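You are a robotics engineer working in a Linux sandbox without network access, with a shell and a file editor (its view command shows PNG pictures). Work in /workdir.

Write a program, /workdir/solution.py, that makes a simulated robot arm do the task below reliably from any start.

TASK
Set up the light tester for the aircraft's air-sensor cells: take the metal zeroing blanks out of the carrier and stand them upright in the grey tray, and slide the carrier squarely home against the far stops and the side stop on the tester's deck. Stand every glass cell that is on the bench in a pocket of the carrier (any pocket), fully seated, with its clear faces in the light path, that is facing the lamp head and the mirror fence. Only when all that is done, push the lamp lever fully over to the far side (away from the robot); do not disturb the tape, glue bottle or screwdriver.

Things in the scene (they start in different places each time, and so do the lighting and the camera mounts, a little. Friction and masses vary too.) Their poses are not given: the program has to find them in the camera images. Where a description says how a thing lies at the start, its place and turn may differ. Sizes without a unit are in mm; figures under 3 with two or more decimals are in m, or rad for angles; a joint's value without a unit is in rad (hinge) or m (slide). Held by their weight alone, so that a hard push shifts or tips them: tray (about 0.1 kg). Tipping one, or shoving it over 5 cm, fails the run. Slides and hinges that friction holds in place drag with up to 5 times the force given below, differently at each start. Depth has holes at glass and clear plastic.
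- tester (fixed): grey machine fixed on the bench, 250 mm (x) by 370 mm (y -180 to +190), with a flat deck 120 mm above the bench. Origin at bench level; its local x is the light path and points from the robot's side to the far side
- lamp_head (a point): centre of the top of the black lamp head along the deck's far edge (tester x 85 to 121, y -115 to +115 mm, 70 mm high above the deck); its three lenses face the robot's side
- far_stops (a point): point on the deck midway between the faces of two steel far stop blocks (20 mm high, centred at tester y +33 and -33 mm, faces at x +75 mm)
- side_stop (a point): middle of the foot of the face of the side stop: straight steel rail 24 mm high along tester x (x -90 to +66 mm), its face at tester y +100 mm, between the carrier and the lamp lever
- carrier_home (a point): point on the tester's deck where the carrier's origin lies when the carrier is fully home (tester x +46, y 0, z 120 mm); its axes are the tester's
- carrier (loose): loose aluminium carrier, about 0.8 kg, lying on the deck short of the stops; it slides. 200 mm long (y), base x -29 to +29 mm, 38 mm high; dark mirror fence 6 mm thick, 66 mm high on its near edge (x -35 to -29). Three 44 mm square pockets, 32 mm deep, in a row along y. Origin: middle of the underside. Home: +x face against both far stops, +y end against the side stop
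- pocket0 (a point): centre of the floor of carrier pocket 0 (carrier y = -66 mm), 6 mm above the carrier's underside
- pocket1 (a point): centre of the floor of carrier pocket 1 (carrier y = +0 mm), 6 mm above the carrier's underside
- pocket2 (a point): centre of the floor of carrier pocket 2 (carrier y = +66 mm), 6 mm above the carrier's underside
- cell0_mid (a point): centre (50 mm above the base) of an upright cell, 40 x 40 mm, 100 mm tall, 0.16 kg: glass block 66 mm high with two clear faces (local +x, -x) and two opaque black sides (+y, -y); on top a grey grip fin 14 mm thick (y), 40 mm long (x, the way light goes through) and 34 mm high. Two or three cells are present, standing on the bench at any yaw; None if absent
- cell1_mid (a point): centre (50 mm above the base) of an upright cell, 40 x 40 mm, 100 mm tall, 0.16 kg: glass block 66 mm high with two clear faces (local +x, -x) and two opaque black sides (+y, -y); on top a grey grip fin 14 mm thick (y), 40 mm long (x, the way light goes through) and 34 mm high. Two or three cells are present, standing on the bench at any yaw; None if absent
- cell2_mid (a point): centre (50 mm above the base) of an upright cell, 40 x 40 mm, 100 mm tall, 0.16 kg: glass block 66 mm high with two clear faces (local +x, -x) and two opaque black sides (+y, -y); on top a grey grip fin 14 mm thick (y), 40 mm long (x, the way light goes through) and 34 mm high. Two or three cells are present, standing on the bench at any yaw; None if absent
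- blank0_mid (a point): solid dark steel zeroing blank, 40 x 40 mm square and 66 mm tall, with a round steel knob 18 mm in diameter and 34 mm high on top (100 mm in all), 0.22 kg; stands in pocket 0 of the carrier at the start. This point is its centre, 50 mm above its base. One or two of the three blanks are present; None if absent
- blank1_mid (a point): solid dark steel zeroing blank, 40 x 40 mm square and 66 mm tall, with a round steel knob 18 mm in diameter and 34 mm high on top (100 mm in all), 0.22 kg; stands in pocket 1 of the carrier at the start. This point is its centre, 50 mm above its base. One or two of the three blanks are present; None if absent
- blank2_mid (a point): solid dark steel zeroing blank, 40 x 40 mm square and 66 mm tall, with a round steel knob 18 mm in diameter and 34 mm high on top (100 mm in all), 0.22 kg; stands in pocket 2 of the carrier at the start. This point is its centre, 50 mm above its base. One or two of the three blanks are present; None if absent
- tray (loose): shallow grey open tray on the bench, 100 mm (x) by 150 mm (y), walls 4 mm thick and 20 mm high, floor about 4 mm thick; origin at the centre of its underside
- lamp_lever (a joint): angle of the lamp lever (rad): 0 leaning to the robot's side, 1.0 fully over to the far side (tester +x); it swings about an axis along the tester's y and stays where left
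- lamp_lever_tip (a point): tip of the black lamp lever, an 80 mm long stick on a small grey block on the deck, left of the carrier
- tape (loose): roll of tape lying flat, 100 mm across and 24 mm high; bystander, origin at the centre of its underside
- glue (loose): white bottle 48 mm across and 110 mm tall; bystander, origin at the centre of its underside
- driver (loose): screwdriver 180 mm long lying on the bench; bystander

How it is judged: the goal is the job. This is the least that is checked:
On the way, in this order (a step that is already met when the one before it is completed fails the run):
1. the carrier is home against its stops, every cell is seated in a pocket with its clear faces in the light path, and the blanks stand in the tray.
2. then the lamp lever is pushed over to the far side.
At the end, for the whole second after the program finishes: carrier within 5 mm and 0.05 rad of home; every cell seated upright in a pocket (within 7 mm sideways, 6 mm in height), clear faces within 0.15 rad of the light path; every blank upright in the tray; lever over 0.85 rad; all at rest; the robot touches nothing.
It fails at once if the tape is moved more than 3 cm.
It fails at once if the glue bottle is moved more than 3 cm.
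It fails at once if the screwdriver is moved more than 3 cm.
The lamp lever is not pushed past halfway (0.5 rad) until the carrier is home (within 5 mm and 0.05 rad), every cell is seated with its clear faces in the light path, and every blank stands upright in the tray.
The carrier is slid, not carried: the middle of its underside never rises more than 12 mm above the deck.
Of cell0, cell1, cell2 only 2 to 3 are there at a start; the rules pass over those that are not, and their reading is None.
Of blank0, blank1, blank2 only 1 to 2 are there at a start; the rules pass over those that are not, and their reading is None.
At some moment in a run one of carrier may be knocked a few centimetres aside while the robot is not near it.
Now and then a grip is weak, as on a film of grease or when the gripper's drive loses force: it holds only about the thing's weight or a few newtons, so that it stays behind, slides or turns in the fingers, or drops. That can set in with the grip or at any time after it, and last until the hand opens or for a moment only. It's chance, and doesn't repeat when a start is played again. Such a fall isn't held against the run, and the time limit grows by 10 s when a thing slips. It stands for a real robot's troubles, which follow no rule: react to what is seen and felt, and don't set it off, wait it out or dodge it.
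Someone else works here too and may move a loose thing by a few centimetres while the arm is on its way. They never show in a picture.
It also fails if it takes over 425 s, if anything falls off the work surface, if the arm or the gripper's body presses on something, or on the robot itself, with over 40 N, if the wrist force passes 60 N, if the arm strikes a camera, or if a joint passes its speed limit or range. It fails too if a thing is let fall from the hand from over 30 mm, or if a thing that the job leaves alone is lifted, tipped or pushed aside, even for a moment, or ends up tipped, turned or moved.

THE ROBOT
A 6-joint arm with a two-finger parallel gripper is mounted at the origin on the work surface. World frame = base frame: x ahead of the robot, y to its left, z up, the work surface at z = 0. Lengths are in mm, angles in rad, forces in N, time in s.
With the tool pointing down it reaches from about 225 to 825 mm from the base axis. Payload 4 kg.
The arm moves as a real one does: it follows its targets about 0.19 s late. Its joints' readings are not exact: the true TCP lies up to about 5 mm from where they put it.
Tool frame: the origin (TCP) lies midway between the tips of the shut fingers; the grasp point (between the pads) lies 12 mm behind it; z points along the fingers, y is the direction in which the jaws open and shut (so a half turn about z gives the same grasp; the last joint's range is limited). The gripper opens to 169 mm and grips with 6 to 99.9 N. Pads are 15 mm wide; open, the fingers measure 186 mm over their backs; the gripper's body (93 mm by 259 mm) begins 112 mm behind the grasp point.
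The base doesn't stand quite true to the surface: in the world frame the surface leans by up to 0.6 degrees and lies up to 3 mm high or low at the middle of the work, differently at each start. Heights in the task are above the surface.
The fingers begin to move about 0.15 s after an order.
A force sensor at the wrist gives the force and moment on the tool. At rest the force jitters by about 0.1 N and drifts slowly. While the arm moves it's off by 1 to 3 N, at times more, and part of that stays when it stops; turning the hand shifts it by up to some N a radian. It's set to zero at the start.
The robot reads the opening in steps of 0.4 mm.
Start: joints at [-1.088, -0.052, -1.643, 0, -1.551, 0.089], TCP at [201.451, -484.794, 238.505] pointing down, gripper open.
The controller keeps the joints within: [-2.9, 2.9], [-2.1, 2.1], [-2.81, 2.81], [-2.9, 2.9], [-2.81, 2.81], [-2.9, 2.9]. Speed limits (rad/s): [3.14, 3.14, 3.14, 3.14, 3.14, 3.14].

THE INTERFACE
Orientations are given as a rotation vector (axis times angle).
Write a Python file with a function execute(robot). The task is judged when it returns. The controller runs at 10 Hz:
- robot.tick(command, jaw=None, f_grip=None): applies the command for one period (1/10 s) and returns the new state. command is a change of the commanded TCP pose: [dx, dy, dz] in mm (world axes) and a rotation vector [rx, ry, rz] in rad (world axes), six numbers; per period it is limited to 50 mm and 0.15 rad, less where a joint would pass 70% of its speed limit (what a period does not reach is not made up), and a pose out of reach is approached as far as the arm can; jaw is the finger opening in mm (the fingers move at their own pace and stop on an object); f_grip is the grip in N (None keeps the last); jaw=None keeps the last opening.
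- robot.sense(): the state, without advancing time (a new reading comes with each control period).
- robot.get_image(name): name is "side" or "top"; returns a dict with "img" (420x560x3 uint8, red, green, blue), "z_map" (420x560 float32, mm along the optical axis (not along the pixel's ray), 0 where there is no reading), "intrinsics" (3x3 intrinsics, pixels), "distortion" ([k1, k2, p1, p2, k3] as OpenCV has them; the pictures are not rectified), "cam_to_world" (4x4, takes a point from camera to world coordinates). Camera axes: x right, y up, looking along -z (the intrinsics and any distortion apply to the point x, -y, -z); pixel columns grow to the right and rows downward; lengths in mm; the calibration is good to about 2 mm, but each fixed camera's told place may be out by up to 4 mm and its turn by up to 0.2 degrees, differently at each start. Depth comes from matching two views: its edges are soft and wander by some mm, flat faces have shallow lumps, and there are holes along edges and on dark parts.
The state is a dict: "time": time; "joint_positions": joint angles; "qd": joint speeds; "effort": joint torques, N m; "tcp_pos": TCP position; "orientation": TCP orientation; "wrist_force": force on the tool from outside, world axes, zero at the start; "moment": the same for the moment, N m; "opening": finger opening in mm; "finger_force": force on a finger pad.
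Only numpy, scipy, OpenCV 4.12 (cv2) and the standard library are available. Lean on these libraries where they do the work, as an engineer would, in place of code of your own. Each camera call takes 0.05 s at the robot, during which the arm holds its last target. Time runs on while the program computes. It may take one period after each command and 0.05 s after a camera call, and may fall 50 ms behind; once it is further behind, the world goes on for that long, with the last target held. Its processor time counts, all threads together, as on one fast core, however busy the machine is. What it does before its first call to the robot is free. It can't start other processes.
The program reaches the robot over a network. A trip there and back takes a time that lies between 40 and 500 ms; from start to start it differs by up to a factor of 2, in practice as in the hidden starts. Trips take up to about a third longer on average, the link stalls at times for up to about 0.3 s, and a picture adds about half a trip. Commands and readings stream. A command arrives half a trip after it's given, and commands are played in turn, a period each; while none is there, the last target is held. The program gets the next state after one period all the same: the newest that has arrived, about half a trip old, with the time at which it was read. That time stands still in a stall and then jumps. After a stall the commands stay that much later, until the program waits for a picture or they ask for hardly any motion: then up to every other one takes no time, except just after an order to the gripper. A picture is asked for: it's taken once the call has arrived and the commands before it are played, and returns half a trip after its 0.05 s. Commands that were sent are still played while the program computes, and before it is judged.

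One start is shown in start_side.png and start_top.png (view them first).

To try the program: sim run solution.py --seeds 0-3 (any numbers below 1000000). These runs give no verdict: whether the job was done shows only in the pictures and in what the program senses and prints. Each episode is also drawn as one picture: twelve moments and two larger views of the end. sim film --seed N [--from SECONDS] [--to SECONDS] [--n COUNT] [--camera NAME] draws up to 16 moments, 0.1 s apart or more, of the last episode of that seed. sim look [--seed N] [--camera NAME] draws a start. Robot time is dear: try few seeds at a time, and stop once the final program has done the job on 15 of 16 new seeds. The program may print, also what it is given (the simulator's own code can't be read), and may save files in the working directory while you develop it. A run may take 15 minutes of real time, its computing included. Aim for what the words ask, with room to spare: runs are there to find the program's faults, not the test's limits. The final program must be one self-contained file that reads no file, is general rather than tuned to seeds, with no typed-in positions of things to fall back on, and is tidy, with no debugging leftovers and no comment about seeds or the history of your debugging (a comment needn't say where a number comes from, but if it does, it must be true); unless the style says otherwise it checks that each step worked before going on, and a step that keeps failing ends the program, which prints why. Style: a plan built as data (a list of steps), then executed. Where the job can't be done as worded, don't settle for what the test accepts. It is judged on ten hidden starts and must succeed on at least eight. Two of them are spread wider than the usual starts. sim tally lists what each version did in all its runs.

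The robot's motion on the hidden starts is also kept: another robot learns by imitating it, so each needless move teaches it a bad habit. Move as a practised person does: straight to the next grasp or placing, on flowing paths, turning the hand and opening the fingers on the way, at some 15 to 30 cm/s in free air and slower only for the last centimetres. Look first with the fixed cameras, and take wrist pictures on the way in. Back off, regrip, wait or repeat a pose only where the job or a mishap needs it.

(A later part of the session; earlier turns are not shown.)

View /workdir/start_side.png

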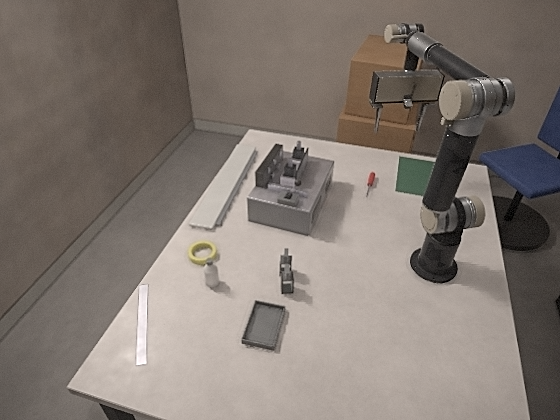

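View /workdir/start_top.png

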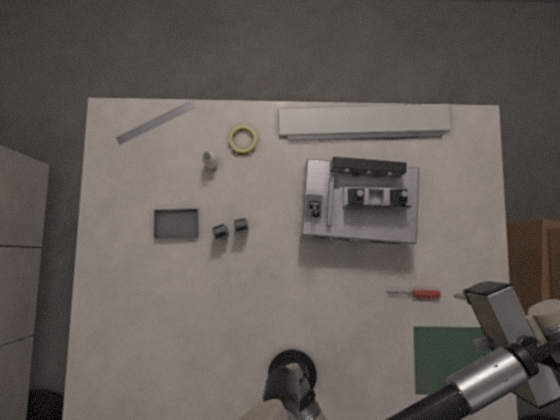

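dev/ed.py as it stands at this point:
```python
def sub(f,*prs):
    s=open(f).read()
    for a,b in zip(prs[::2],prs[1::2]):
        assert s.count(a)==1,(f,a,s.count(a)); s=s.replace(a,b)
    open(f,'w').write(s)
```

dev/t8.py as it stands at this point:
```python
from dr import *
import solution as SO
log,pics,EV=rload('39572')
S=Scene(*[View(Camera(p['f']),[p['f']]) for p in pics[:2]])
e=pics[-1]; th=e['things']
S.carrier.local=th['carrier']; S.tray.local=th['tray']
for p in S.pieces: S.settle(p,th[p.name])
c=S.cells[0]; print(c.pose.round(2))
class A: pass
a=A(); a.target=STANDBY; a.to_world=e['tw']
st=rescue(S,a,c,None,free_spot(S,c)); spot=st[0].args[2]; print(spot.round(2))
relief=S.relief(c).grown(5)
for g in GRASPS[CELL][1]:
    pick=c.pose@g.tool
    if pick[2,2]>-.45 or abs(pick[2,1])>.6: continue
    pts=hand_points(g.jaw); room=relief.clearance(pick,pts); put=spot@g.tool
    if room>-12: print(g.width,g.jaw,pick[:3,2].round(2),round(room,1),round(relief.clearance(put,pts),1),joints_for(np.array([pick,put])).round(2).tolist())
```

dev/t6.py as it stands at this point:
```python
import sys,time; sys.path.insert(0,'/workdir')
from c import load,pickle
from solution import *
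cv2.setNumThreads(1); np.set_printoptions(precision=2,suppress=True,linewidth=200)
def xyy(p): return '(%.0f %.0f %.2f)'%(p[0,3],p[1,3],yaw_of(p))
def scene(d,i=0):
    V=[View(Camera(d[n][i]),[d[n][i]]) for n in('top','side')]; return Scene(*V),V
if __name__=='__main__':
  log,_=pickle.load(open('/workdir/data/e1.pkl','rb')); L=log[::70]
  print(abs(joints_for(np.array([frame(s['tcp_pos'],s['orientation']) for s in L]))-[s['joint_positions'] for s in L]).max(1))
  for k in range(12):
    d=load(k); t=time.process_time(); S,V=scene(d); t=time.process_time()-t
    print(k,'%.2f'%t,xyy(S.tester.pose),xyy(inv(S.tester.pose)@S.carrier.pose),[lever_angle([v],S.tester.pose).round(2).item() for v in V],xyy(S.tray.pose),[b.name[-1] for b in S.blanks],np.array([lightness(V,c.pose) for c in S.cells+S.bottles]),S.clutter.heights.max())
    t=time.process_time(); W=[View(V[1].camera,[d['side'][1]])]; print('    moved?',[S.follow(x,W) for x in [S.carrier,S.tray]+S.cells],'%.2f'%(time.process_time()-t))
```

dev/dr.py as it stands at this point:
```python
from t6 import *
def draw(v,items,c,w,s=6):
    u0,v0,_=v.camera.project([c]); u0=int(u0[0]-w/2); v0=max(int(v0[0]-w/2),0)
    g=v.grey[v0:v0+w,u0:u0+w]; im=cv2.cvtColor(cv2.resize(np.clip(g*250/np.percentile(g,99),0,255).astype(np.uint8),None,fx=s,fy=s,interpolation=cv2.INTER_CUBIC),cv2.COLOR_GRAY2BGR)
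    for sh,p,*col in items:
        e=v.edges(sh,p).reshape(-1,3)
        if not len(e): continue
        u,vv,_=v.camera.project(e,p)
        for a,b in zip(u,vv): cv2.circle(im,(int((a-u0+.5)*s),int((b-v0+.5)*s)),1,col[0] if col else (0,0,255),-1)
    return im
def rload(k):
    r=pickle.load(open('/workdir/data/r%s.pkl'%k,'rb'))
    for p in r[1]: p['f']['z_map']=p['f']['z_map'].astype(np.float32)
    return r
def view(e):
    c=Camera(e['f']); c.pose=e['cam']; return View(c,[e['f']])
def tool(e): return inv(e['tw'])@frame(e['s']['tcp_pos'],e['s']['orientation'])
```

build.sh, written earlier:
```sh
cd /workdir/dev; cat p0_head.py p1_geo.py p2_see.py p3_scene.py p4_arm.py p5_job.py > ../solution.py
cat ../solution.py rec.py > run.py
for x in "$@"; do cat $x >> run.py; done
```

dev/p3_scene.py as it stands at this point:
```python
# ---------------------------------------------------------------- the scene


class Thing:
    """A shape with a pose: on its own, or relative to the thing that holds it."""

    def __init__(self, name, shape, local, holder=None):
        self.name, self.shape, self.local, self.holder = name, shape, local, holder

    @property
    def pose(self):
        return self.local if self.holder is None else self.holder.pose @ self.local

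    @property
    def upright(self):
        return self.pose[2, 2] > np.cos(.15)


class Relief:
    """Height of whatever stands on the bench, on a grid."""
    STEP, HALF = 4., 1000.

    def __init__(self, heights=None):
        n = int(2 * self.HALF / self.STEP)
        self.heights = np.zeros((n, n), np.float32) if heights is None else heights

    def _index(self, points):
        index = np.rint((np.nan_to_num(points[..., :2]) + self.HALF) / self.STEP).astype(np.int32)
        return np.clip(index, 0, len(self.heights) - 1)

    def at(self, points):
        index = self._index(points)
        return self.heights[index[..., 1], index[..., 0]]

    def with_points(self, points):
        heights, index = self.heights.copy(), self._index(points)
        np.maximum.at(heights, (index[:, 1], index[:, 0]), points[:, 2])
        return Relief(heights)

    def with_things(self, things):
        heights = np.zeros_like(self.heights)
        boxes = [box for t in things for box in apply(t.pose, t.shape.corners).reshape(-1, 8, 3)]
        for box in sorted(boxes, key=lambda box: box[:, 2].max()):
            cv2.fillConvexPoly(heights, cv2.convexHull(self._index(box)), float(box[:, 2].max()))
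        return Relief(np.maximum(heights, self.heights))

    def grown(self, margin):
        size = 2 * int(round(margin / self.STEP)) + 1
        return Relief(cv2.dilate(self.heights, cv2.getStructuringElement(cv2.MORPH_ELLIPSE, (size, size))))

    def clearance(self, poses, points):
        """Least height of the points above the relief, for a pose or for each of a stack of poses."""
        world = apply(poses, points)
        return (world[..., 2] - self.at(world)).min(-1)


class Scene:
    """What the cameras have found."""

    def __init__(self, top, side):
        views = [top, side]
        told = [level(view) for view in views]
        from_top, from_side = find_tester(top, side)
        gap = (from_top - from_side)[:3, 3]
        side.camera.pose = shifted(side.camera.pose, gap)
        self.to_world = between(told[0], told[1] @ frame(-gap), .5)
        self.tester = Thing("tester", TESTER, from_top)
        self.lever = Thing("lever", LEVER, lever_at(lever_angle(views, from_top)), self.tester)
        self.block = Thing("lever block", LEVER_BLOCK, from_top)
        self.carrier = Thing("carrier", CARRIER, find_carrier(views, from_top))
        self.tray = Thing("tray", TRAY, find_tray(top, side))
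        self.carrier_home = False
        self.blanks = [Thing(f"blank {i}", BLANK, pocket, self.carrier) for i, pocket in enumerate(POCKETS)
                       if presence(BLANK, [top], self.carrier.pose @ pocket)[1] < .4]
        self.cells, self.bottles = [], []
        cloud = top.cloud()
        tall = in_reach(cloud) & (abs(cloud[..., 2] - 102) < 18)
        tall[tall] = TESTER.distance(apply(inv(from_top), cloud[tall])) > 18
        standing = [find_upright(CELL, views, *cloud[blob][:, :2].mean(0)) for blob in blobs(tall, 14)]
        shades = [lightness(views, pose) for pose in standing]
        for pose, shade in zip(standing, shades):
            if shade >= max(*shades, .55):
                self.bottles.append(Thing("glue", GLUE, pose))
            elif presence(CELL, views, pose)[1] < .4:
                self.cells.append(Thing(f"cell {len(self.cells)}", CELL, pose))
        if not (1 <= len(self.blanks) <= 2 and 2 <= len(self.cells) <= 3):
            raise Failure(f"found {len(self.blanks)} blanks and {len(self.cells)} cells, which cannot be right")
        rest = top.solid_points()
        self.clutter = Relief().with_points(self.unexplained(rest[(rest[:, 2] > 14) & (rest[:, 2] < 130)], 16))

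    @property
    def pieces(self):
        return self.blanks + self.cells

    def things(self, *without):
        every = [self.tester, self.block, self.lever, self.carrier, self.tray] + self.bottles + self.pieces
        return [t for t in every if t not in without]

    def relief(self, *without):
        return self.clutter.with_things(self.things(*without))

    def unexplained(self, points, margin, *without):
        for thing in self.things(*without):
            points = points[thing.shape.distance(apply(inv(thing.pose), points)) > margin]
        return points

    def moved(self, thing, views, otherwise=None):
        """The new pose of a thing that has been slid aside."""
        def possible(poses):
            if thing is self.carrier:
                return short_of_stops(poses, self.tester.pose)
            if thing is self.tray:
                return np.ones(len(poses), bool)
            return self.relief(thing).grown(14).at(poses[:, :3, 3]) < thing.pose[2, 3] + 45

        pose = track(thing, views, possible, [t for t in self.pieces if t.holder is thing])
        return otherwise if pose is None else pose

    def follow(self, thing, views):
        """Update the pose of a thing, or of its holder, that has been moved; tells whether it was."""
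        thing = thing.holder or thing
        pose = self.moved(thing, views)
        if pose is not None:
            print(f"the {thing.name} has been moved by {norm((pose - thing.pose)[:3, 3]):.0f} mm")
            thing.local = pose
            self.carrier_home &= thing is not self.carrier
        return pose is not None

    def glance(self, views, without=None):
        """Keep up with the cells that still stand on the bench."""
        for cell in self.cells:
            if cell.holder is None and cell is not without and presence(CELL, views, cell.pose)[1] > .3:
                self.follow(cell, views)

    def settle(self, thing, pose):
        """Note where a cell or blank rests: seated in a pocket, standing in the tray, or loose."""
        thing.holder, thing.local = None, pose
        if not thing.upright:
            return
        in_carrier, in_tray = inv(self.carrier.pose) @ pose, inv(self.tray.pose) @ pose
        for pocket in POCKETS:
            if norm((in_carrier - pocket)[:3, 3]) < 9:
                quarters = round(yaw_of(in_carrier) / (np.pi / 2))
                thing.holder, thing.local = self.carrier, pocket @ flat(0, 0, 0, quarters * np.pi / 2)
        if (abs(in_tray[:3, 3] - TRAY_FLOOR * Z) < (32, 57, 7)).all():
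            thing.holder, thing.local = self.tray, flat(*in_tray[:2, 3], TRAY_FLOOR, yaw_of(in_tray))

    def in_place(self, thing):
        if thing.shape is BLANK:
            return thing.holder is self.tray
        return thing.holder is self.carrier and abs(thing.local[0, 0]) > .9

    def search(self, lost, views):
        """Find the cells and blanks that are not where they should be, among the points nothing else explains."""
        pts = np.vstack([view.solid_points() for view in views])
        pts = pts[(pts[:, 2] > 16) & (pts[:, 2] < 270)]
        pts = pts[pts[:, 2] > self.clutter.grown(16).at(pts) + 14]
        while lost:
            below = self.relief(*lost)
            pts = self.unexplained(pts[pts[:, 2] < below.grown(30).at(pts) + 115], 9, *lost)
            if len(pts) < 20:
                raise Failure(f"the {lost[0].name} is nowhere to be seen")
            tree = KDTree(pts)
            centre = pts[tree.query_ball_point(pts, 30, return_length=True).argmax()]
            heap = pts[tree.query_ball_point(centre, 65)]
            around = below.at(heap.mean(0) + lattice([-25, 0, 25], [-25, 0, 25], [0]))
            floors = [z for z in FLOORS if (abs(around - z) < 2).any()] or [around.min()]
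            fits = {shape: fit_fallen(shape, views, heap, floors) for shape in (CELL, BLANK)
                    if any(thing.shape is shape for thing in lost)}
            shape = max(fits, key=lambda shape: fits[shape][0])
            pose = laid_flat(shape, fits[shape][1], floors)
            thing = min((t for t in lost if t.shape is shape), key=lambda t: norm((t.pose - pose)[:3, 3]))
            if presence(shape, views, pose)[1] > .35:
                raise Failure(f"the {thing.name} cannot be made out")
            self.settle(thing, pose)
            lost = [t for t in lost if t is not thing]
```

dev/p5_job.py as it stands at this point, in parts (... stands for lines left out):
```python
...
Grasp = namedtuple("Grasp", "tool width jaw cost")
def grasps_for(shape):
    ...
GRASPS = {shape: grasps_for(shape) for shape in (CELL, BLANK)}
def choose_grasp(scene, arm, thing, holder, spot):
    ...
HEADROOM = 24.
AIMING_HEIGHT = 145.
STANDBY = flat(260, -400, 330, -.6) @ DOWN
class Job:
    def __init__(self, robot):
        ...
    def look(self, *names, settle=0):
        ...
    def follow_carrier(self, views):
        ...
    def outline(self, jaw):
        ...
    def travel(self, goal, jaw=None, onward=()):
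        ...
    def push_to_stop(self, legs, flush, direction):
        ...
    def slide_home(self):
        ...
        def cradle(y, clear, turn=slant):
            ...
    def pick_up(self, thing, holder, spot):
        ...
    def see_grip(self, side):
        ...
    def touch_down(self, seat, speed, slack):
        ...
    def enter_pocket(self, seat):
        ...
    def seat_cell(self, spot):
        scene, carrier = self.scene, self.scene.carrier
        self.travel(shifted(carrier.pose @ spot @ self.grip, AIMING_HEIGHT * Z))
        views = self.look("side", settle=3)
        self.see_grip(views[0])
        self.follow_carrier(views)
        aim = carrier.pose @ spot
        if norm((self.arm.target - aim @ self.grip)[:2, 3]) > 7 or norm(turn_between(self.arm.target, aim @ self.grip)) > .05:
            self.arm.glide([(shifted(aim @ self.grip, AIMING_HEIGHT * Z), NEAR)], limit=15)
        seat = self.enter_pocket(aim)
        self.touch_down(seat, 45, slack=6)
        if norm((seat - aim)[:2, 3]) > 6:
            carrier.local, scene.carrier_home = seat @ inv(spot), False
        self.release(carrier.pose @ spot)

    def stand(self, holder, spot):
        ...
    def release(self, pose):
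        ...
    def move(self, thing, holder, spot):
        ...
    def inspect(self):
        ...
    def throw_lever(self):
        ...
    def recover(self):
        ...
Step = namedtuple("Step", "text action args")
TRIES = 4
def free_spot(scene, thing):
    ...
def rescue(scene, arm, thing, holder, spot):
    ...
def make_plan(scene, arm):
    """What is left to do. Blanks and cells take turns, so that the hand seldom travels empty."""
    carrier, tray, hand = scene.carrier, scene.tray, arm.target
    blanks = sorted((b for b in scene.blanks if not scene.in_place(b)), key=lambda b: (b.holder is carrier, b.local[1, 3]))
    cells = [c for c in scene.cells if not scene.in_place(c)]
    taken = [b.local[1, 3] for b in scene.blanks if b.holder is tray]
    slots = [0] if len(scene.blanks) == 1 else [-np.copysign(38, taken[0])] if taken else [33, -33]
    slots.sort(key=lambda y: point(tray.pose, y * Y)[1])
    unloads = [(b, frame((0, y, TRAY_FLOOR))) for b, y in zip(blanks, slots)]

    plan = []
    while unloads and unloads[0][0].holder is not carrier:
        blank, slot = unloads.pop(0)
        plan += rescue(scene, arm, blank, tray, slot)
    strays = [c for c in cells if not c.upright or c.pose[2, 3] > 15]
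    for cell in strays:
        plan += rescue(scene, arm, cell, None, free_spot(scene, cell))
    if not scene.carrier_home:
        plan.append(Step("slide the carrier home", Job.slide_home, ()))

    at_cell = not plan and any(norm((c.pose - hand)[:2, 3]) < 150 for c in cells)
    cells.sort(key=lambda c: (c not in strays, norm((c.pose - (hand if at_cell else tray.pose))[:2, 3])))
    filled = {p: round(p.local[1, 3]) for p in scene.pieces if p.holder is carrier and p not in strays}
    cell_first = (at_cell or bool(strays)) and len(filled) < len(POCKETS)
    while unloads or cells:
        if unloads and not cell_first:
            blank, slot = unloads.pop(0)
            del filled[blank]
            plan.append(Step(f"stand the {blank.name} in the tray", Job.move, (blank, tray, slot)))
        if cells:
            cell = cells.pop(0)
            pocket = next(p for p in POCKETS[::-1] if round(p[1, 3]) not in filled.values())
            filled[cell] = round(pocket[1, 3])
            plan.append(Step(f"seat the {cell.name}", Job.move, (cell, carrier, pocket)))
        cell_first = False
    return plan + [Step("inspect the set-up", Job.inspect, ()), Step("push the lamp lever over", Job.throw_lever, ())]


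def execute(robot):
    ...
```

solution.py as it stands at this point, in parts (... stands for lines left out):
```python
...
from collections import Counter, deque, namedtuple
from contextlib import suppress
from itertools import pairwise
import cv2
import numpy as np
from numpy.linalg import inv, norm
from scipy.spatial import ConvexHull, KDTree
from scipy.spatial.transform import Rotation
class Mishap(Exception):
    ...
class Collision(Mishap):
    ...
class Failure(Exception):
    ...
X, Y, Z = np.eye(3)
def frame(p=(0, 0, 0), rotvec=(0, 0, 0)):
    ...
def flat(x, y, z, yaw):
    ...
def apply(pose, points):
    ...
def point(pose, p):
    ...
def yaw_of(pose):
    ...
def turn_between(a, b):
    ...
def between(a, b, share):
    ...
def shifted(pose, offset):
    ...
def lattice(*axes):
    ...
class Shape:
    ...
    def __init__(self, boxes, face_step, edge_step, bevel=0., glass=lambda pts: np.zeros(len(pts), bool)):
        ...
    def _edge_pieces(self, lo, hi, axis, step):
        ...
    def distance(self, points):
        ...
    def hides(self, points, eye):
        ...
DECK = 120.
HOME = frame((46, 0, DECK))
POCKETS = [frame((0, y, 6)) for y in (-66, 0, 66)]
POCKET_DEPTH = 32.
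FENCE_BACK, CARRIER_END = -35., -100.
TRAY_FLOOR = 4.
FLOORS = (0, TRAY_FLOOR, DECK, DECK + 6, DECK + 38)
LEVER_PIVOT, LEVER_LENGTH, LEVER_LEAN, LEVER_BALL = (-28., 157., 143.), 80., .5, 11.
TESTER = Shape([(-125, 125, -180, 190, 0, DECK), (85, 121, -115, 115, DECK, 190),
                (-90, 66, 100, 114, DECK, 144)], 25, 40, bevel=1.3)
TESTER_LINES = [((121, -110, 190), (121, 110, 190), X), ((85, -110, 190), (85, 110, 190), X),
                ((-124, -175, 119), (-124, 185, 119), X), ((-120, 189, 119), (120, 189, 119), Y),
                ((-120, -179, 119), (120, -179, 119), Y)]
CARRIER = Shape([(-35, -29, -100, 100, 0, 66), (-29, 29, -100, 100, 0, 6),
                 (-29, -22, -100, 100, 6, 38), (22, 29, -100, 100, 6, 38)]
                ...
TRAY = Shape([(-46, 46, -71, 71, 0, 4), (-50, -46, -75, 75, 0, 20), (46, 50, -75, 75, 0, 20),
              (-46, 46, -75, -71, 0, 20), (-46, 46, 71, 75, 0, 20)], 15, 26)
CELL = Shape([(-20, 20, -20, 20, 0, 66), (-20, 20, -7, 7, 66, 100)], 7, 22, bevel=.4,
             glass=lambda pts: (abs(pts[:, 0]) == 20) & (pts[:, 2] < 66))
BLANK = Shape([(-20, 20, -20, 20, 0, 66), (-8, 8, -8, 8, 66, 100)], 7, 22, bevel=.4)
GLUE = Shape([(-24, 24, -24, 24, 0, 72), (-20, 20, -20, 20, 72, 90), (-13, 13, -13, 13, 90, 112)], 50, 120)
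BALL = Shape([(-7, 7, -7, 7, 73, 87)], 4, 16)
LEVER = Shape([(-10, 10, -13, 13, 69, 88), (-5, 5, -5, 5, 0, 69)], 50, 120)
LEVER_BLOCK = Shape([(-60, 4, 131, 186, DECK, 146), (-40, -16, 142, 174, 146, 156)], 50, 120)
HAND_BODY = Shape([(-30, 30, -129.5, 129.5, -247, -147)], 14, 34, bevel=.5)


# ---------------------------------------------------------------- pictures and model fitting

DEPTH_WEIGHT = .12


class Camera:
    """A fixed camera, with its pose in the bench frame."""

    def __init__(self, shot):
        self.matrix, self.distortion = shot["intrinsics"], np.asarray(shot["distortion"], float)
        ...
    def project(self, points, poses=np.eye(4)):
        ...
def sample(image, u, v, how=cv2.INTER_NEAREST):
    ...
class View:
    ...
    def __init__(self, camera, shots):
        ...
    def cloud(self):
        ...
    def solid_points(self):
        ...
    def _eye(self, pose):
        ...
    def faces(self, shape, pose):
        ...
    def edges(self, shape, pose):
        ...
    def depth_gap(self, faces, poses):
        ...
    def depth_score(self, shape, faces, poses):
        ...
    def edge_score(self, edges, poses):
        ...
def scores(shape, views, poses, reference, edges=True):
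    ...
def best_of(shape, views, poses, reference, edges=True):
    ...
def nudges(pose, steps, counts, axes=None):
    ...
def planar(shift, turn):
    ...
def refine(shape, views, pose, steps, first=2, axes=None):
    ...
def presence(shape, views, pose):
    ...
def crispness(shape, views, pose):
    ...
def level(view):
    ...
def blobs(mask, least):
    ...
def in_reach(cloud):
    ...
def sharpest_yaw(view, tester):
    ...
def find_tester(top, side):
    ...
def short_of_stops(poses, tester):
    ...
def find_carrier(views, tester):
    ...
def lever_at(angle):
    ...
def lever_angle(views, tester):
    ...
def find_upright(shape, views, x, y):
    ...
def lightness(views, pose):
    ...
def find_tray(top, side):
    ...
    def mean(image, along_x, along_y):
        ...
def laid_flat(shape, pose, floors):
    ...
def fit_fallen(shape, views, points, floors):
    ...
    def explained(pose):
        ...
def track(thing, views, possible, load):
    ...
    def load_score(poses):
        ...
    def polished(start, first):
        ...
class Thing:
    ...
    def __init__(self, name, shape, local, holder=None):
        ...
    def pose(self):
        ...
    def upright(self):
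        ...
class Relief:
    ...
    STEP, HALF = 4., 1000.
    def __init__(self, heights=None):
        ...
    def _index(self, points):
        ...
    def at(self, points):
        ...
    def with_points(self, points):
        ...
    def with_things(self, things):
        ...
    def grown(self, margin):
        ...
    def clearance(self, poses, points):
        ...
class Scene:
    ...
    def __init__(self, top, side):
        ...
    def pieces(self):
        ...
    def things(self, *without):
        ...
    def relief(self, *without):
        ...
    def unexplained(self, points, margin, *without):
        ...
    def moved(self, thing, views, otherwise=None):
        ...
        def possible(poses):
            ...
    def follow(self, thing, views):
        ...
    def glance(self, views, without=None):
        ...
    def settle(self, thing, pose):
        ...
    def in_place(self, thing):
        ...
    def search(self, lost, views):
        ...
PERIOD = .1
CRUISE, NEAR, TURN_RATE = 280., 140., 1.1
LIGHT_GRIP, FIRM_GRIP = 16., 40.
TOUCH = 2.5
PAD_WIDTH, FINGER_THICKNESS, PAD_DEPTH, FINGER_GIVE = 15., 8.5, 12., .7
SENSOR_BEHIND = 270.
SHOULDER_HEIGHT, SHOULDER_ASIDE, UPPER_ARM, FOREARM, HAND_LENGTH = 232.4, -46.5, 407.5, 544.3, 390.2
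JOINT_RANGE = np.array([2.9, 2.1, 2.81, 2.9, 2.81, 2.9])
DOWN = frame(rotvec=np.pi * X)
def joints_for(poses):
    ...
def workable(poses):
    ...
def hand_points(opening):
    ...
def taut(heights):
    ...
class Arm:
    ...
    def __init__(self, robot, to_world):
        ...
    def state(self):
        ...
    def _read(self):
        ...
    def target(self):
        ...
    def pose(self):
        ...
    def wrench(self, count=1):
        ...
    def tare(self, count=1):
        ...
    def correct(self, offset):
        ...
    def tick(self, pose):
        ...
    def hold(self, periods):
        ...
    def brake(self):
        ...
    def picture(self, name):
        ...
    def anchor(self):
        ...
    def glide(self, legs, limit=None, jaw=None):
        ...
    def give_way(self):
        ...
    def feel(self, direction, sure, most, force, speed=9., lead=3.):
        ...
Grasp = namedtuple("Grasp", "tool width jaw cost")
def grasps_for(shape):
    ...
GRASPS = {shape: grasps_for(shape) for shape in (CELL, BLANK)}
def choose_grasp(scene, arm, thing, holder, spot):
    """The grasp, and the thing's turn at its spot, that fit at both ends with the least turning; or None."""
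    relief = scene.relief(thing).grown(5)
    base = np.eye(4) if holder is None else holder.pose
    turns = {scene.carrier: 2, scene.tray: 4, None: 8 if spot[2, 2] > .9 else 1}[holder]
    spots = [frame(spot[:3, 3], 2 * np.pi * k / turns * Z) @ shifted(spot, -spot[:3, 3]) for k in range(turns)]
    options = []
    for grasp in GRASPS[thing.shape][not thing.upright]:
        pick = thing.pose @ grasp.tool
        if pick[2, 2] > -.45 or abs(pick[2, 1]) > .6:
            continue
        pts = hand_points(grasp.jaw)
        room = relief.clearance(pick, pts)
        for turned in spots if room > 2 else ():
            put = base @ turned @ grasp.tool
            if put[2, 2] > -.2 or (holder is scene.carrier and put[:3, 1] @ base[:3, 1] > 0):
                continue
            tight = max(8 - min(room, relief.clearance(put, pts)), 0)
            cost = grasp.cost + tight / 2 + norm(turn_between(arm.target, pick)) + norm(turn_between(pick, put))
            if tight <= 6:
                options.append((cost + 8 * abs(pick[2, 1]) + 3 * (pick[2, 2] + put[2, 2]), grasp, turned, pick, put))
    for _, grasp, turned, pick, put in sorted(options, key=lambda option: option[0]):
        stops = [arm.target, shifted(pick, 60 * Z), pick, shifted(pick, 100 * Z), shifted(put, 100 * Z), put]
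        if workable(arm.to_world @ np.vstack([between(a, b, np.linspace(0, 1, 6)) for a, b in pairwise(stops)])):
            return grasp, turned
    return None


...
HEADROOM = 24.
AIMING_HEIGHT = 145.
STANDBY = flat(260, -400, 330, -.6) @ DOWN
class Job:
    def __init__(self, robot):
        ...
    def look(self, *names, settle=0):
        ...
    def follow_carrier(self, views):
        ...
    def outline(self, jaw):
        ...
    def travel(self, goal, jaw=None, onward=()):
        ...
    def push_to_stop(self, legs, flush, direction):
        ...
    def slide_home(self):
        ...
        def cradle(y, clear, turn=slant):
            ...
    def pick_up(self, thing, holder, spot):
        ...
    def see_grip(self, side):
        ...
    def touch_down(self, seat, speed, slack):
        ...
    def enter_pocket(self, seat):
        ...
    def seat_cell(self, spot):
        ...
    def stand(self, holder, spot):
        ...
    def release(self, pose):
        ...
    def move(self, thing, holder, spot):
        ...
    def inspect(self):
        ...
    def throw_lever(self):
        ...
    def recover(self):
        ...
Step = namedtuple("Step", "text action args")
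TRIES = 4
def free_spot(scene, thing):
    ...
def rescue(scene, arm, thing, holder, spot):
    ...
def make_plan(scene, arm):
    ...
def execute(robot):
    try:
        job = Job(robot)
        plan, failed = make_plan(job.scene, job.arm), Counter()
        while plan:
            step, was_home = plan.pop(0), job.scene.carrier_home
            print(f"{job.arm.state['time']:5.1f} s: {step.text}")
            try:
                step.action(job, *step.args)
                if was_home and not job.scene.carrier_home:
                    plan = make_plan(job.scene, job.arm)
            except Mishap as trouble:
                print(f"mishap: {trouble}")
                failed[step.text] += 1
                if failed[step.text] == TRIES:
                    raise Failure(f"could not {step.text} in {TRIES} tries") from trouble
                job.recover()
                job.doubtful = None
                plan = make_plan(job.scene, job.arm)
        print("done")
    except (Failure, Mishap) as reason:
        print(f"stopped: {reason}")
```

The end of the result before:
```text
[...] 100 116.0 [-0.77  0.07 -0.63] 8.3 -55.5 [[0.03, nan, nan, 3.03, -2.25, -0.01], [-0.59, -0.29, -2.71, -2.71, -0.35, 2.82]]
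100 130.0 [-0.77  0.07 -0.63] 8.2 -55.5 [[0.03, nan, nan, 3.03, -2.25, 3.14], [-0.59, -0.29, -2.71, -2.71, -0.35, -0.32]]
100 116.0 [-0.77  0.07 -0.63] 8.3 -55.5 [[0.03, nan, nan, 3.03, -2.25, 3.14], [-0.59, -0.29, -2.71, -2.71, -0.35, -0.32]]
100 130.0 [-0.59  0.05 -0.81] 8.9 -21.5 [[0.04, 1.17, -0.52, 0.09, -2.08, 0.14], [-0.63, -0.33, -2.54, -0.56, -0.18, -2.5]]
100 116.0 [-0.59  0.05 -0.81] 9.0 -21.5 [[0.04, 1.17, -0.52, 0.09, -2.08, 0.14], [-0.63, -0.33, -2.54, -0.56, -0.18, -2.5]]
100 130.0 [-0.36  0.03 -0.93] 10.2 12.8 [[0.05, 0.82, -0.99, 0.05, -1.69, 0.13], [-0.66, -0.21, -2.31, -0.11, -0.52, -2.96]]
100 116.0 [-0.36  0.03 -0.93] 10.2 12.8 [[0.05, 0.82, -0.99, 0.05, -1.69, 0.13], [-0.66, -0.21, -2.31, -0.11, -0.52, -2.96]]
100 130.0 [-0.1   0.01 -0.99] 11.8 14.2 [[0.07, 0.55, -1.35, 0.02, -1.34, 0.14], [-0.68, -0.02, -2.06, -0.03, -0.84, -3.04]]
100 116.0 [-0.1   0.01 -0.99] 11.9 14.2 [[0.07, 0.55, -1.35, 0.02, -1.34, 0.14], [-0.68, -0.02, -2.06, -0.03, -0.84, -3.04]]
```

```bash
cd /workdir/dev; python3 - <<'E'
from ed import sub
sub('p5_job.py','''    turns = {scene.carrier: 2, scene.tray: 4, None: 8 if spot[2, 2] > .9 else 1}[holder]
''','''    turns, lying = {scene.carrier: 2, scene.tray: 4, None: 8}[holder], spot[2, 2] < .9
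''','''            if tight <= 6:
                options.append((cost + 8 * abs(pick[2, 1]) + 3 * (pick[2, 2] + put[2, 2]), grasp, turned, pick, put))
''','''            cost += 8 * abs(pick[2, 1]) + 3 * (pick[2, 2] + put[2, 2]) + 5 * lying * norm(turn_between(spot, turned))
            if tight <= 6:
                options.append((cost, grasp, turned, pick, put))
''','''    """The grasp, and the thing's turn at its spot, that fit at both ends with the least turning; or None."""
''','''    """The grasp, and the thing's turn at its spot, that fit at both ends with the least turning; or None.

    A thing that is to be laid down keeps the spot's heading if it can.
    """
''','''                if was_home and not job.scene.carrier_home:
                    plan = make_plan(job.scene, job.arm)
''','''                if step is RECOVER or (was_home and not job.scene.carrier_home):
                    job.doubtful = None
                    plan = make_plan(job.scene, job.arm)
''','''                job.recover()
                job.doubtful = None
                plan = make_plan(job.scene, job.arm)
        print("done")
    except (Failure, Mishap) as reason:''','''                plan = [RECOVER]
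        print("done")
    except Failure as reason:''','''TRIES = 4
''','''RECOVER = Step("get clear and look again", Job.recover, ())
TRIES = 4
''')
sub('p2_see.py','''# ---------------------------------------------------------------- pictures and model fitting

DEPTH_WEIGHT = .12
''','''# ---------------------------------------------------------------- pictures and model fitting

DEPTH_WEIGHT = .12  # of a depth sample against an edge piece
''')
E
sh build.sh; python3 t8.py | head -8; cd ..; python3 - <<'E'
import ast,re,collections
src=open('solution.py').read(); t=ast.parse(src)
words=collections.Counter(re.findall(r'[A-Za-z_]\w*',src))
names=set()
for n in ast.walk(t):
    if isinstance(n,(ast.FunctionDef,ast.ClassDef)): names.add(n.name)
    if isinstance(n,ast.Name) and isinstance(n.ctx,ast.Store): names.add(n.id)
    if isinstance(n,ast.Attribute) and isinstance(n.ctx,ast.Store): names.add(n.attr)
    if isinstance(n,ast.alias): names.add(n.asname or n.name)
    if isinstance(n,ast.arg): names.add(n.arg)
print([n for n in names if words[n]<2])
for i,l in enumerate(src.split('\n')):
    if len(l)>120: print(i+1,len(l))
E
grep -n -B3 -A2 '^# ---' solution.py; grep -n "told\|View(" solution.py
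```

```text
[[ -0.98  -0.16   0.08 685.87]
 [  0.08   0.01   1.   -40.66]
 [ -0.16   0.99   0.    16.71]
 [  0.     0.     0.     1.  ]]
[[   0.72    0.     -0.69  450.34]
 [  -0.69    0.     -0.72 -368.14]
 [  -0.      1.      0.     20.  ]
 [   0.      0.      0.      1.  ]]
['execute']
1137 126
1278 123
28-    """The job cannot be finished."""
29-
30-
31:# ---------------------------------------------------------------- geometry
32-
33-X, Y, Z = np.eye(3)
--
159-HAND_BODY = Shape([(-30, 30, -129.5, 129.5, -247, -147)], 14, 34, bevel=.5)
160-
161-
162:# ---------------------------------------------------------------- pictures and model fitting
163-
164-DEPTH_WEIGHT = .12  # of a depth sample against an edge piece
--
511-    return found if faded or presence(shape, views, pose)[1] > .16 else None
512-
513-
514:# ---------------------------------------------------------------- the scene
515-
516-
--
689-            lost = [t for t in lost if t is not thing]
690-
691-
692:# ---------------------------------------------------------------- the arm
693-
694-PERIOD = .1
--
859-        raise Mishap("the hand is stuck")
860-
861-
862:# ---------------------------------------------------------------- grasps
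863-
864-Grasp = namedtuple("Grasp", "tool width jaw cost")
--
919-    return None
920-
921-
922:# ---------------------------------------------------------------- the steps
923-
924-HEADROOM = 24.
--
1243-        scene.search([p for p in scene.pieces if p is thing or presence(p.shape, views, p.pose)[1] > .3], views)
1244-
1245-
1246:# ---------------------------------------------------------------- the plan
1247-
1248-Step = namedtuple("Step", "text action args")
172:        self.told = shot["cam_to_world"] @ np.diag([1., -1, -1, 1])
173:        self.pose = self.told
306:    """Correct a camera's pose so that the bench is its z = 0; returns the bench's pose as told."""
575:        told = [level(view) for view in views]
579:        self.to_world = between(told[0], told[1] @ frame(-gap), .5)
933:        self.scene = Scene(*[View(camera, [shot]) for camera, shot in zip(self.cameras.values(), shots)])
941:        views = [View(self.cameras[name], [self.arm.picture(name)]) for name in names]
956:                views = views + [View(self.cameras["top"], [self.arm.picture("top")])]
```

```bash
cd /workdir/dev; python3 - <<'E'
from ed import sub
sub('p2_see.py','''        self.told = shot["cam_to_world"] @ np.diag([1., -1, -1, 1])
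        self.pose = self.told
''','''        self.pose = shot["cam_to_world"] @ np.diag([1., -1, -1, 1])
''')
sub('p3_scene.py','raise Failure(f"the {lost[0].name} is nowhere','raise Mishap(f"the {lost[0].name} is nowhere','raise Failure(f"the {thing.name} cannot be made','raise Mishap(f"the {thing.name} cannot be made')
sub('p5_job.py','''        if norm((self.arm.target - aim @ self.grip)[:2, 3]) > 7 or norm(turn_between(self.arm.target, aim @ self.grip)) > .05:
            self.arm.glide([(shifted(aim @ self.grip, AIMING_HEIGHT * Z), NEAR)], limit=15)
''','''        hover = shifted(aim @ self.grip, AIMING_HEIGHT * Z)
        if norm((arm.target - hover)[:2, 3]) > 7 or norm(turn_between(arm.target, hover)) > .05:
            arm.glide([(hover, NEAR)], limit=15)
''','''        scene, carrier = self.scene, self.scene.carrier
        self.travel(shifted(carrier.pose @ spot''','''        arm, scene, carrier = self.arm, self.scene, self.scene.carrier
        self.travel(shifted(carrier.pose @ spot''','''    blanks = sorted((b for b in scene.blanks if not scene.in_place(b)), key=lambda b: (b.holder is carrier, b.local[1, 3]))
''','''    blanks = [b for b in scene.blanks if not scene.in_place(b)]
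    blanks.sort(key=lambda b: (b.holder is carrier, b.local[1, 3]))
''','TRIES = 4','TRIES = 5')
E
sh build.sh; cat lg.py; python3 lg.py 39572 12.5 21.5 2
```

```text
from t6 import *
log,pics,EV=pickle.load(open('/workdir/data/r%s.pkl'%sys.argv[1],'rb'))
t0,t1=map(float,sys.argv[2:4]); st=int(sys.argv[4]) if len(sys.argv)>4 else 1
np.set_printoptions(precision=1)
T=pics[2]['things']['tester']; M=inv(pics[2]['tw']@T)
for i,s in enumerate(log):
    if t0<=s['time']<=t1:
        for j,e in EV:
            if j==i: print('>>',e)
        if any(p['i']==i for p in pics): print('>> pic')
        if i%st==0: print('%.1f'%s['time'],(M@s['cmd'])[:3,3],point(M,s['tcp_pos']),M[:3,:3]@s['wrist_force'],M[:3,:3]@s['moment']*100,'%.1f %.0f'%(s['opening'],s['finger_force']))
>> pic
12.7 [ 47.3  -6.6 247.9] [ 47.5  -7.5 248.6] [ 1.  -1.3  0. ] [ 1.3 -1.7  3.6] 48.1 0
12.9 [ 47.3  -6.6 243.3] [ 47.6  -7.1 248.1] [ 1.  -1.1  0.3] [ 0.1 -2.1  3.3] 48.1 0
13.1 [ 47.3  -6.6 220.1] [ 47.7  -6.9 247.5] [ 0.8 -1.5  2. ] [ 0.3 -0.9  4. ] 48.1 0
13.3 [ 47.3  -6.6 203.8] [ 47.9  -6.6 231.7] [ 0.3 -0.7  0.9] [-1.3 -1.6  2.7] 48.1 0
13.5 [ 47.3  -6.6 202.9] [ 47.3  -6.5 210.9] [ 0.5 -1.3 -1.3] [-0.5 -2.4  3.1] 48.1 0
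13.7 [ 47.3  -6.6 202.9] [ 47.4  -6.5 204. ] [ 1.  -1.1 -0.1] [-0.5 -1.   3.2] 48.1 0
13.9 [ 47.3  -6.6 202.9] [ 47.5  -6.5 203.1] [ 0.9 -1.   0.2] [ 0.3 -1.4  3.4] 22.8 0
14.1 [ 47.3  -6.6 202.9] [ 47.5  -6.5 203.1] [ 0.8 -1.2  0.6] [ 0.5 -1.7  3.5] 17.6 16
14.3 [ 47.3  -6.6 208.8] [ 47.5  -6.5 203.1] [ 0.8 -1.3  1.4] [-3.7 -0.7  3.2] 17.6 16
14.5 [ 47.3  -6.6 239.3] [ 47.3  -6.5 203.4] [ 1.6 -1.2 -3.4] [ -2.9 -11.6   3.1] 17.6 16
14.7 [ 46.4  -4.3 274.6] [ 46.4  -6.4 223. ] [ 0.8 -0.8 -1.1] [ 3.7 -2.4  3.1] 9.5 0
14.9 [ 40.1  12.2 294.7] [ 48.2  -5.8 257.8] [ 0.7 -1.2 -0. ] [-0.9 -5.8  3. ] 0.4 0
>> mishap: it slipped out of the fingers
15.1 [ 38.6  16.3 299.7] [ 43.3   5.5 285.5] [ 0.7 -1.9  0.7] [-0.3 -1.4  4. ] 0.4 0
15.3 [ 38.6  16.3 299.7] [ 38.9  15.1 296.7] [ 0.9 -1.   0.5] [ 2.4 -2.3  3.3] 0.4 0
15.5 [ 38.6  16.3 299.7] [ 38.5  16.5 299.1] [ 1.1 -1.2 -0. ] [-0.7 -2.1  3.9] 25.7 0
15.7 [ 38.6  16.3 299.7] [ 38.6  16.5 299.5] [ 0.9 -1.2 -0.1] [-0.3 -2.5  4.4] 39.6 0
15.9 [ 38.6  16.3 299.7] [ 38.7  16.5 299.6] [ 0.8 -1.2 -0.2] [-0.5 -2.1  3.6] 40.0 0
16.1 [ 38.6  16.3 299.7] [ 38.7  16.5 299.7] [ 0.9 -1.2 -0.2] [ 0.  -2.6  3.8] 40.0 0
>>    settle blank 1 [ 46.   0. 126.] axis [0. 0. 1.] x [ 1.  -0.1  0. ] carrier
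>>  16.4 s: stand the blank 1 in the tray
>> pic
16.7 [ 38.8  16.  298.8] [ 38.7  16.5 299.7] [ 1.  -1.2 -0.1] [-0.4 -2.7  2.5] 40.0 0
16.9 [ 42.9   5.1 274.3] [ 38.7  16.4 299.7] [ 0.4 -0.9 -0.1] [2.6 3.1 3.6] 40.0 0
17.1 [ 47.2  -6.2 248.9] [ 42.1  10.7 289. ] [ 0.3 -0.8  1.2] [3.9 1.3 4.2] 43.7 0
>> pic
17.7 [ 47.3  -6.6 247.9] [ 47.6  -7.  248.3] [ 0.9 -1.1 -0.1] [-0.4 -1.   3. ] 48.1 0
17.9 [ 47.3  -6.6 243.3] [ 47.5  -6.5 248. ] [ 0.7 -1.2  0.2] [-0.3 -1.2  3.2] 48.1 0
18.1 [ 47.3  -6.6 220.1] [ 47.6  -5.8 245.7] [ 1.  -1.1  0.9] [-1.2 -0.8  4.1] 48.1 0
18.3 [ 47.3  -6.6 203.8] [ 47.6  -5.7 230.4] [ 0.9 -1.   0.1] [-0.6 -1.6  2.6] 48.1 0
18.5 [ 47.3  -6.6 202.9] [ 47.2  -6.2 210.5] [ 1.2 -1.4 -1.3] [-0.3 -0.9  3.9] 48.1 0
18.7 [ 47.3  -6.6 202.9] [ 47.4  -6.6 203.9] [ 1.1 -1.1 -0.4] [-0.1 -2.   3.6] 48.1 0
18.9 [ 47.3  -6.6 202.9] [ 47.5  -6.7 203.1] [ 0.9 -1.2  0.2] [ 0.8 -2.   3.5] 22.8 0
19.1 [ 47.3  -6.6 202.9] [ 47.5  -6.7 203.1] [ 1.  -1.2  0.9] [-2.9 -1.4  3.2] 17.6 16
19.3 [ 47.3  -6.6 208.8] [ 47.5  -6.7 203. ] [ 0.7 -0.8  1. ] [ 5.9 -2.6  3.4] 17.6 16
19.5 [ 47.3  -6.6 239.3] [ 47.5  -6.7 203.4] [ 1.  -1.3 -3.6] [-3.3 -3.9  3.1] 17.6 16
19.7 [ 46.4  -4.3 274.6] [ 47.   -6.7 223. ] [ 0.9 -1.4 -1. ] [ 3.6 -1.9  2.4] 9.5 0
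19.9 [ 40.1  12.2 294.7] [ 48.   -6.4 257.8] [ 1.3 -1.3 -0.1] [-0.6 -5.8  3.3] 0.4 0
>> mishap: it slipped out of the fingers
20.1 [ 38.6  16.3 299.7] [ 43.2   4.3 285.5] [ 0.2 -1.7  0.6] [ 0.4 -2.2  4.4] 0.4 0
20.3 [ 38.6  16.3 299.7] [ 38.9  14.4 296.7] [ 0.4 -0.8  0.2] [ 3.1 -1.4  3.4] 0.4 0
20.5 [ 38.6  16.3 299.7] [ 38.5  16.1 299.1] [ 1.1 -1.1 -0.1] [ 0.3 -3.   3.1] 25.7 0
20.7 [ 38.6  16.3 299.7] [ 38.6  16.2 299.5] [ 1.  -1.2 -0.1] [-0.6 -3.   4.4] 39.6 0
20.9 [ 38.6  16.3 299.7] [ 38.6  16.3 299.6] [ 0.9 -1.1 -0.1] [-0.2 -2.4  3.6] 40.0 0
21.1 [ 38.6  16.3 299.7] [ 38.7  16.3 299.7] [ 0.9 -1.3 -0.2] [-0.3 -2.2  4.2] 40.0 0
```

```bash
cd /tmp/bash_jobs.*/; grep -h -e "upsets" -e "slipped" -e "^seed.*ran" */stdout | cut -c1-260 | sed 's/peaks (forces.*limit)//' | awk '!s[$0]++ || /slipped/' | head -120
```

```bash
ls /tmp/bash_jobs.* | head; ls /tmp/bash_jobs.*/ | wc -l; cd /workdir/dev; cat > t9.py <<'E'
from t6 import *
import glob,os
for f in sorted(glob.glob('../data/r*.pkl'),key=os.path.getmtime):
    log,pics,EV=pickle.load(open(f,'rb'))
    out=[];cur=''
    for j,e in EV:
        if not isinstance(e,str): continue
        if ' s: ' in e: cur=e.split(' s: ')[1]; out.append('|'+cur.split()[0][:4]+cur.split()[2][0] if len(cur.split())>2 else '|')
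        if 'DROP' in e: out.append('D')
        if 'slipped' in e: out.append('*S(ff %s z %.0f)'%([int(s['finger_force']) for s in log[j-10:j-3]],log[j-4]['tcp_pos'][2]))
        if 'shifted' in e: out.append('sh')
    print(f[-9:-4],''.join(out))
E
python3 t9.py
```

```text
b81821d6114e
1
36973 |slidc|stanbsh|seatc|stanbsh|seatc*S(ff [29, 29, 10, 10, 10, 10, 10] z 81)|seatc|slidc|seatc|insps|pushl
36318 |slidc|stanb|seatc|seatc|insps|pushl
36579 |slidc|stanb|seatc|seatc|slidc|seatc|insps|pushl
36173 |slidc|stanb*S(ff [7, 7, 7, 7, 7, 7, 0] z 233)|stanb|seatc*S(ff [6, 5, 5, 5, 5, 5, 0] z 110)|seatc|seatc|insps|pushl
36382 |slidc|stanb|seatc|seatc|slidc|seatc*S(ff [16, 16, 16, 15, 16, 0, 0] z 113)|seatc|insps|pushl
39016 |slidc|stanb|seatc|stanb|seatc
36363 |slidc|stanb|seatc|stanb|seatc|insps|pushl
40113 |slidc|stanb|seatc*S(ff [29, 5, 4, 4, 4, 0, 0] z 120)|stanb|seatc|seatc|seatc|insps|pushl
34544 |slidc|stanb|seatcsh|slidc|stanb|seatc|seatc|seatc|insps|pushl
39572 |slidc|stanb*S(ff [15, 16, 16, 16, 15, 15, 0] z 225)|stanb*S(ff [16, 16, 16, 16, 15, 15, 0] z 225)|stanbD*S(ff [0, 0, 0, 0, 0, 0, 0] z 282)|stanb|seatcD*S(ff [0, 0, 0, 0, 0, 0, 0] z 350)|layc|layc|layc|layc
36514 |slidc|stanbD*S(ff [0, 0, 0, 0, 0, 0, 0] z 116)|stanb|seatcD*S(ff [0, 0, 0, 0, 0, 0, 0] z 342)|layc|stanc|seatc|seatc|seatc|insps|pushl
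37859 |slidc|stanbD*S(ff [0, 0, 0, 0, 0, 0, 0] z 278)|layb|stanb|slidc|stanb|seatc*S(ff [39, 39, 19, 18, 18, 18, 0] z 102)|seatcDsh*S(ff [39, 0, 0, 0, 0, 0, 0] z 354)|stanc|seatc|seatc|insps|pushl
```

```bash
cd /workdir/dev; cat > t10.py <<'E'
from dr import *
for k,tk in (('36514',15.6),('39572',56.8),('37859',21.6)):
    log,pics,EV=rload(k); T=pics[2]['things']['tester']; home=T@HOME; M=inv(pics[2]['tw']@home)
    print(k,[(round(s['time'],1),point(M,s['tcp_pos']).round().tolist()) for s in log if tk-.7<s['time']<tk+.15][::2])
log,pics,EV=rload('36514'); T=pics[2]['things']['tester']; home=T@HOME
for e in pics[3:]:
    v=view(e); p,_=refine(CARRIER,[v],home,planar(1.5,.012),4); d=inv(home)@p
    print(round(e['s']['time'],1),e['name'],d[:2,3].round(1),round(yaw_of(d),3),np.round(presence(CARRIER,[v],home),2),(inv(home)@tool(e))[:3,3].round())
E
python3 t10.py
```

```bash
cd /workdir; sim film --seed 12 --from 15.2 --to 16.4 --n 6 --camera top
```

```text
36514 [(15.0, [-6.0, -73.0, 92.0]), (15.2, [-5.0, -73.0, 121.0]), (15.4, [-8.0, -68.0, 154.0]), (15.6, [-25.0, -39.0, 178.0])]
39572 [(56.1, [-248.0, -375.0, 208.0]), (56.3, [-248.0, -375.0, 208.0]), (56.5, [-248.0, -375.0, 208.0]), (56.7, [-248.0, -375.0, 208.0]), (56.9, [-248.0, -375.0, 208.0])]
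37859 []
12.9 side [-0.6  2.4] 0.022 [0.61 0.06] [ -3. -66. 132.]
19.6 side [-0.7  1.8] 0.022 [0.68 0.06] [-304.  402.  -13.]
23.9 top [-3.1 -0.6] 0.021 [0.8  0.07] [-282. -440.  210.]
24.3 side [-0.7  1.6] 0.023 [0.69 0.08] [-282. -440.  210.]
28.3 side [-1.   3.9] 0.027 [0.11 0.01] [-183.  243.  -29.]
33.0 side [-0.8  2.4] 0.021 [0.73 0.07] [-301.  394.  -49.]
38.6 side [-1.  -0.4] 0.01 [0.06 0.  ] [-142.  296.    6.]
43.7 side [-0.6  1.7] 0.022 [0.69 0.03] [  4.  60. 231.]
47.0 top [-3.1 -0.5] 0.022 [0.8  0.05] [-282. -440.  210.]
47.3 side [-0.9  2.4] 0.024 [0.7  0.08] [-282. -440.  210.]
52.3 side [-1.8  0. ] 0.051 [0.14 0.  ] [-73. 335. -54.]
56.5 side [-0.6  2.6] 0.022 [0.36 0.04] [-166.  365.  -79.]
61.0 side [-0.9  2. ] 0.021 [0.66 0.07] [-159.  360.  -51.]
65.7 side [-0.7  1.8] 0.024 [0.61 0.09] [-165.  355.  -55.]
71.3 side [-3.6 -4.9] -0.042 [0.03 0.  ] [-163.  361.    7.]
72.2 side [-0.4  1.5] 0.022 [0.09 0.  ] [-169.  356.    4.]
76.6 side [-0.6  1.9] 0.02 [0.71 0.06] [ -1.  66. 230.]
88.5 side [-0.7  3.7] 0.014 [0.32 0.01] [-248.  210.    7.]
92.8 side [-0.3  2.4] 0.019 [0.51 0.06] [ -0.   0. 230.]
102.4 side [0.6 7. ] -0.004 [0.18 0.03] [-24. 329.   6.]
107.0 side [1.3 3. ] -0.005 [0.43 0.04] [ -1. -66. 230.]
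113.1 side [1.3 3.6] 0.004 [0.45 0.03] [ -2. -66. 129.]
113.4 top [-7.  2.] -0.036 [0.13 0.02] [ -2. -66. 130.]
118.9 side [-1.3  4.5] 0.016 [0.52 0.01] [-67. 157. 172.]
```

```text
picture: /workdir/pics/part_2_12.png
```

View /workdir/pics/part_2_12.png

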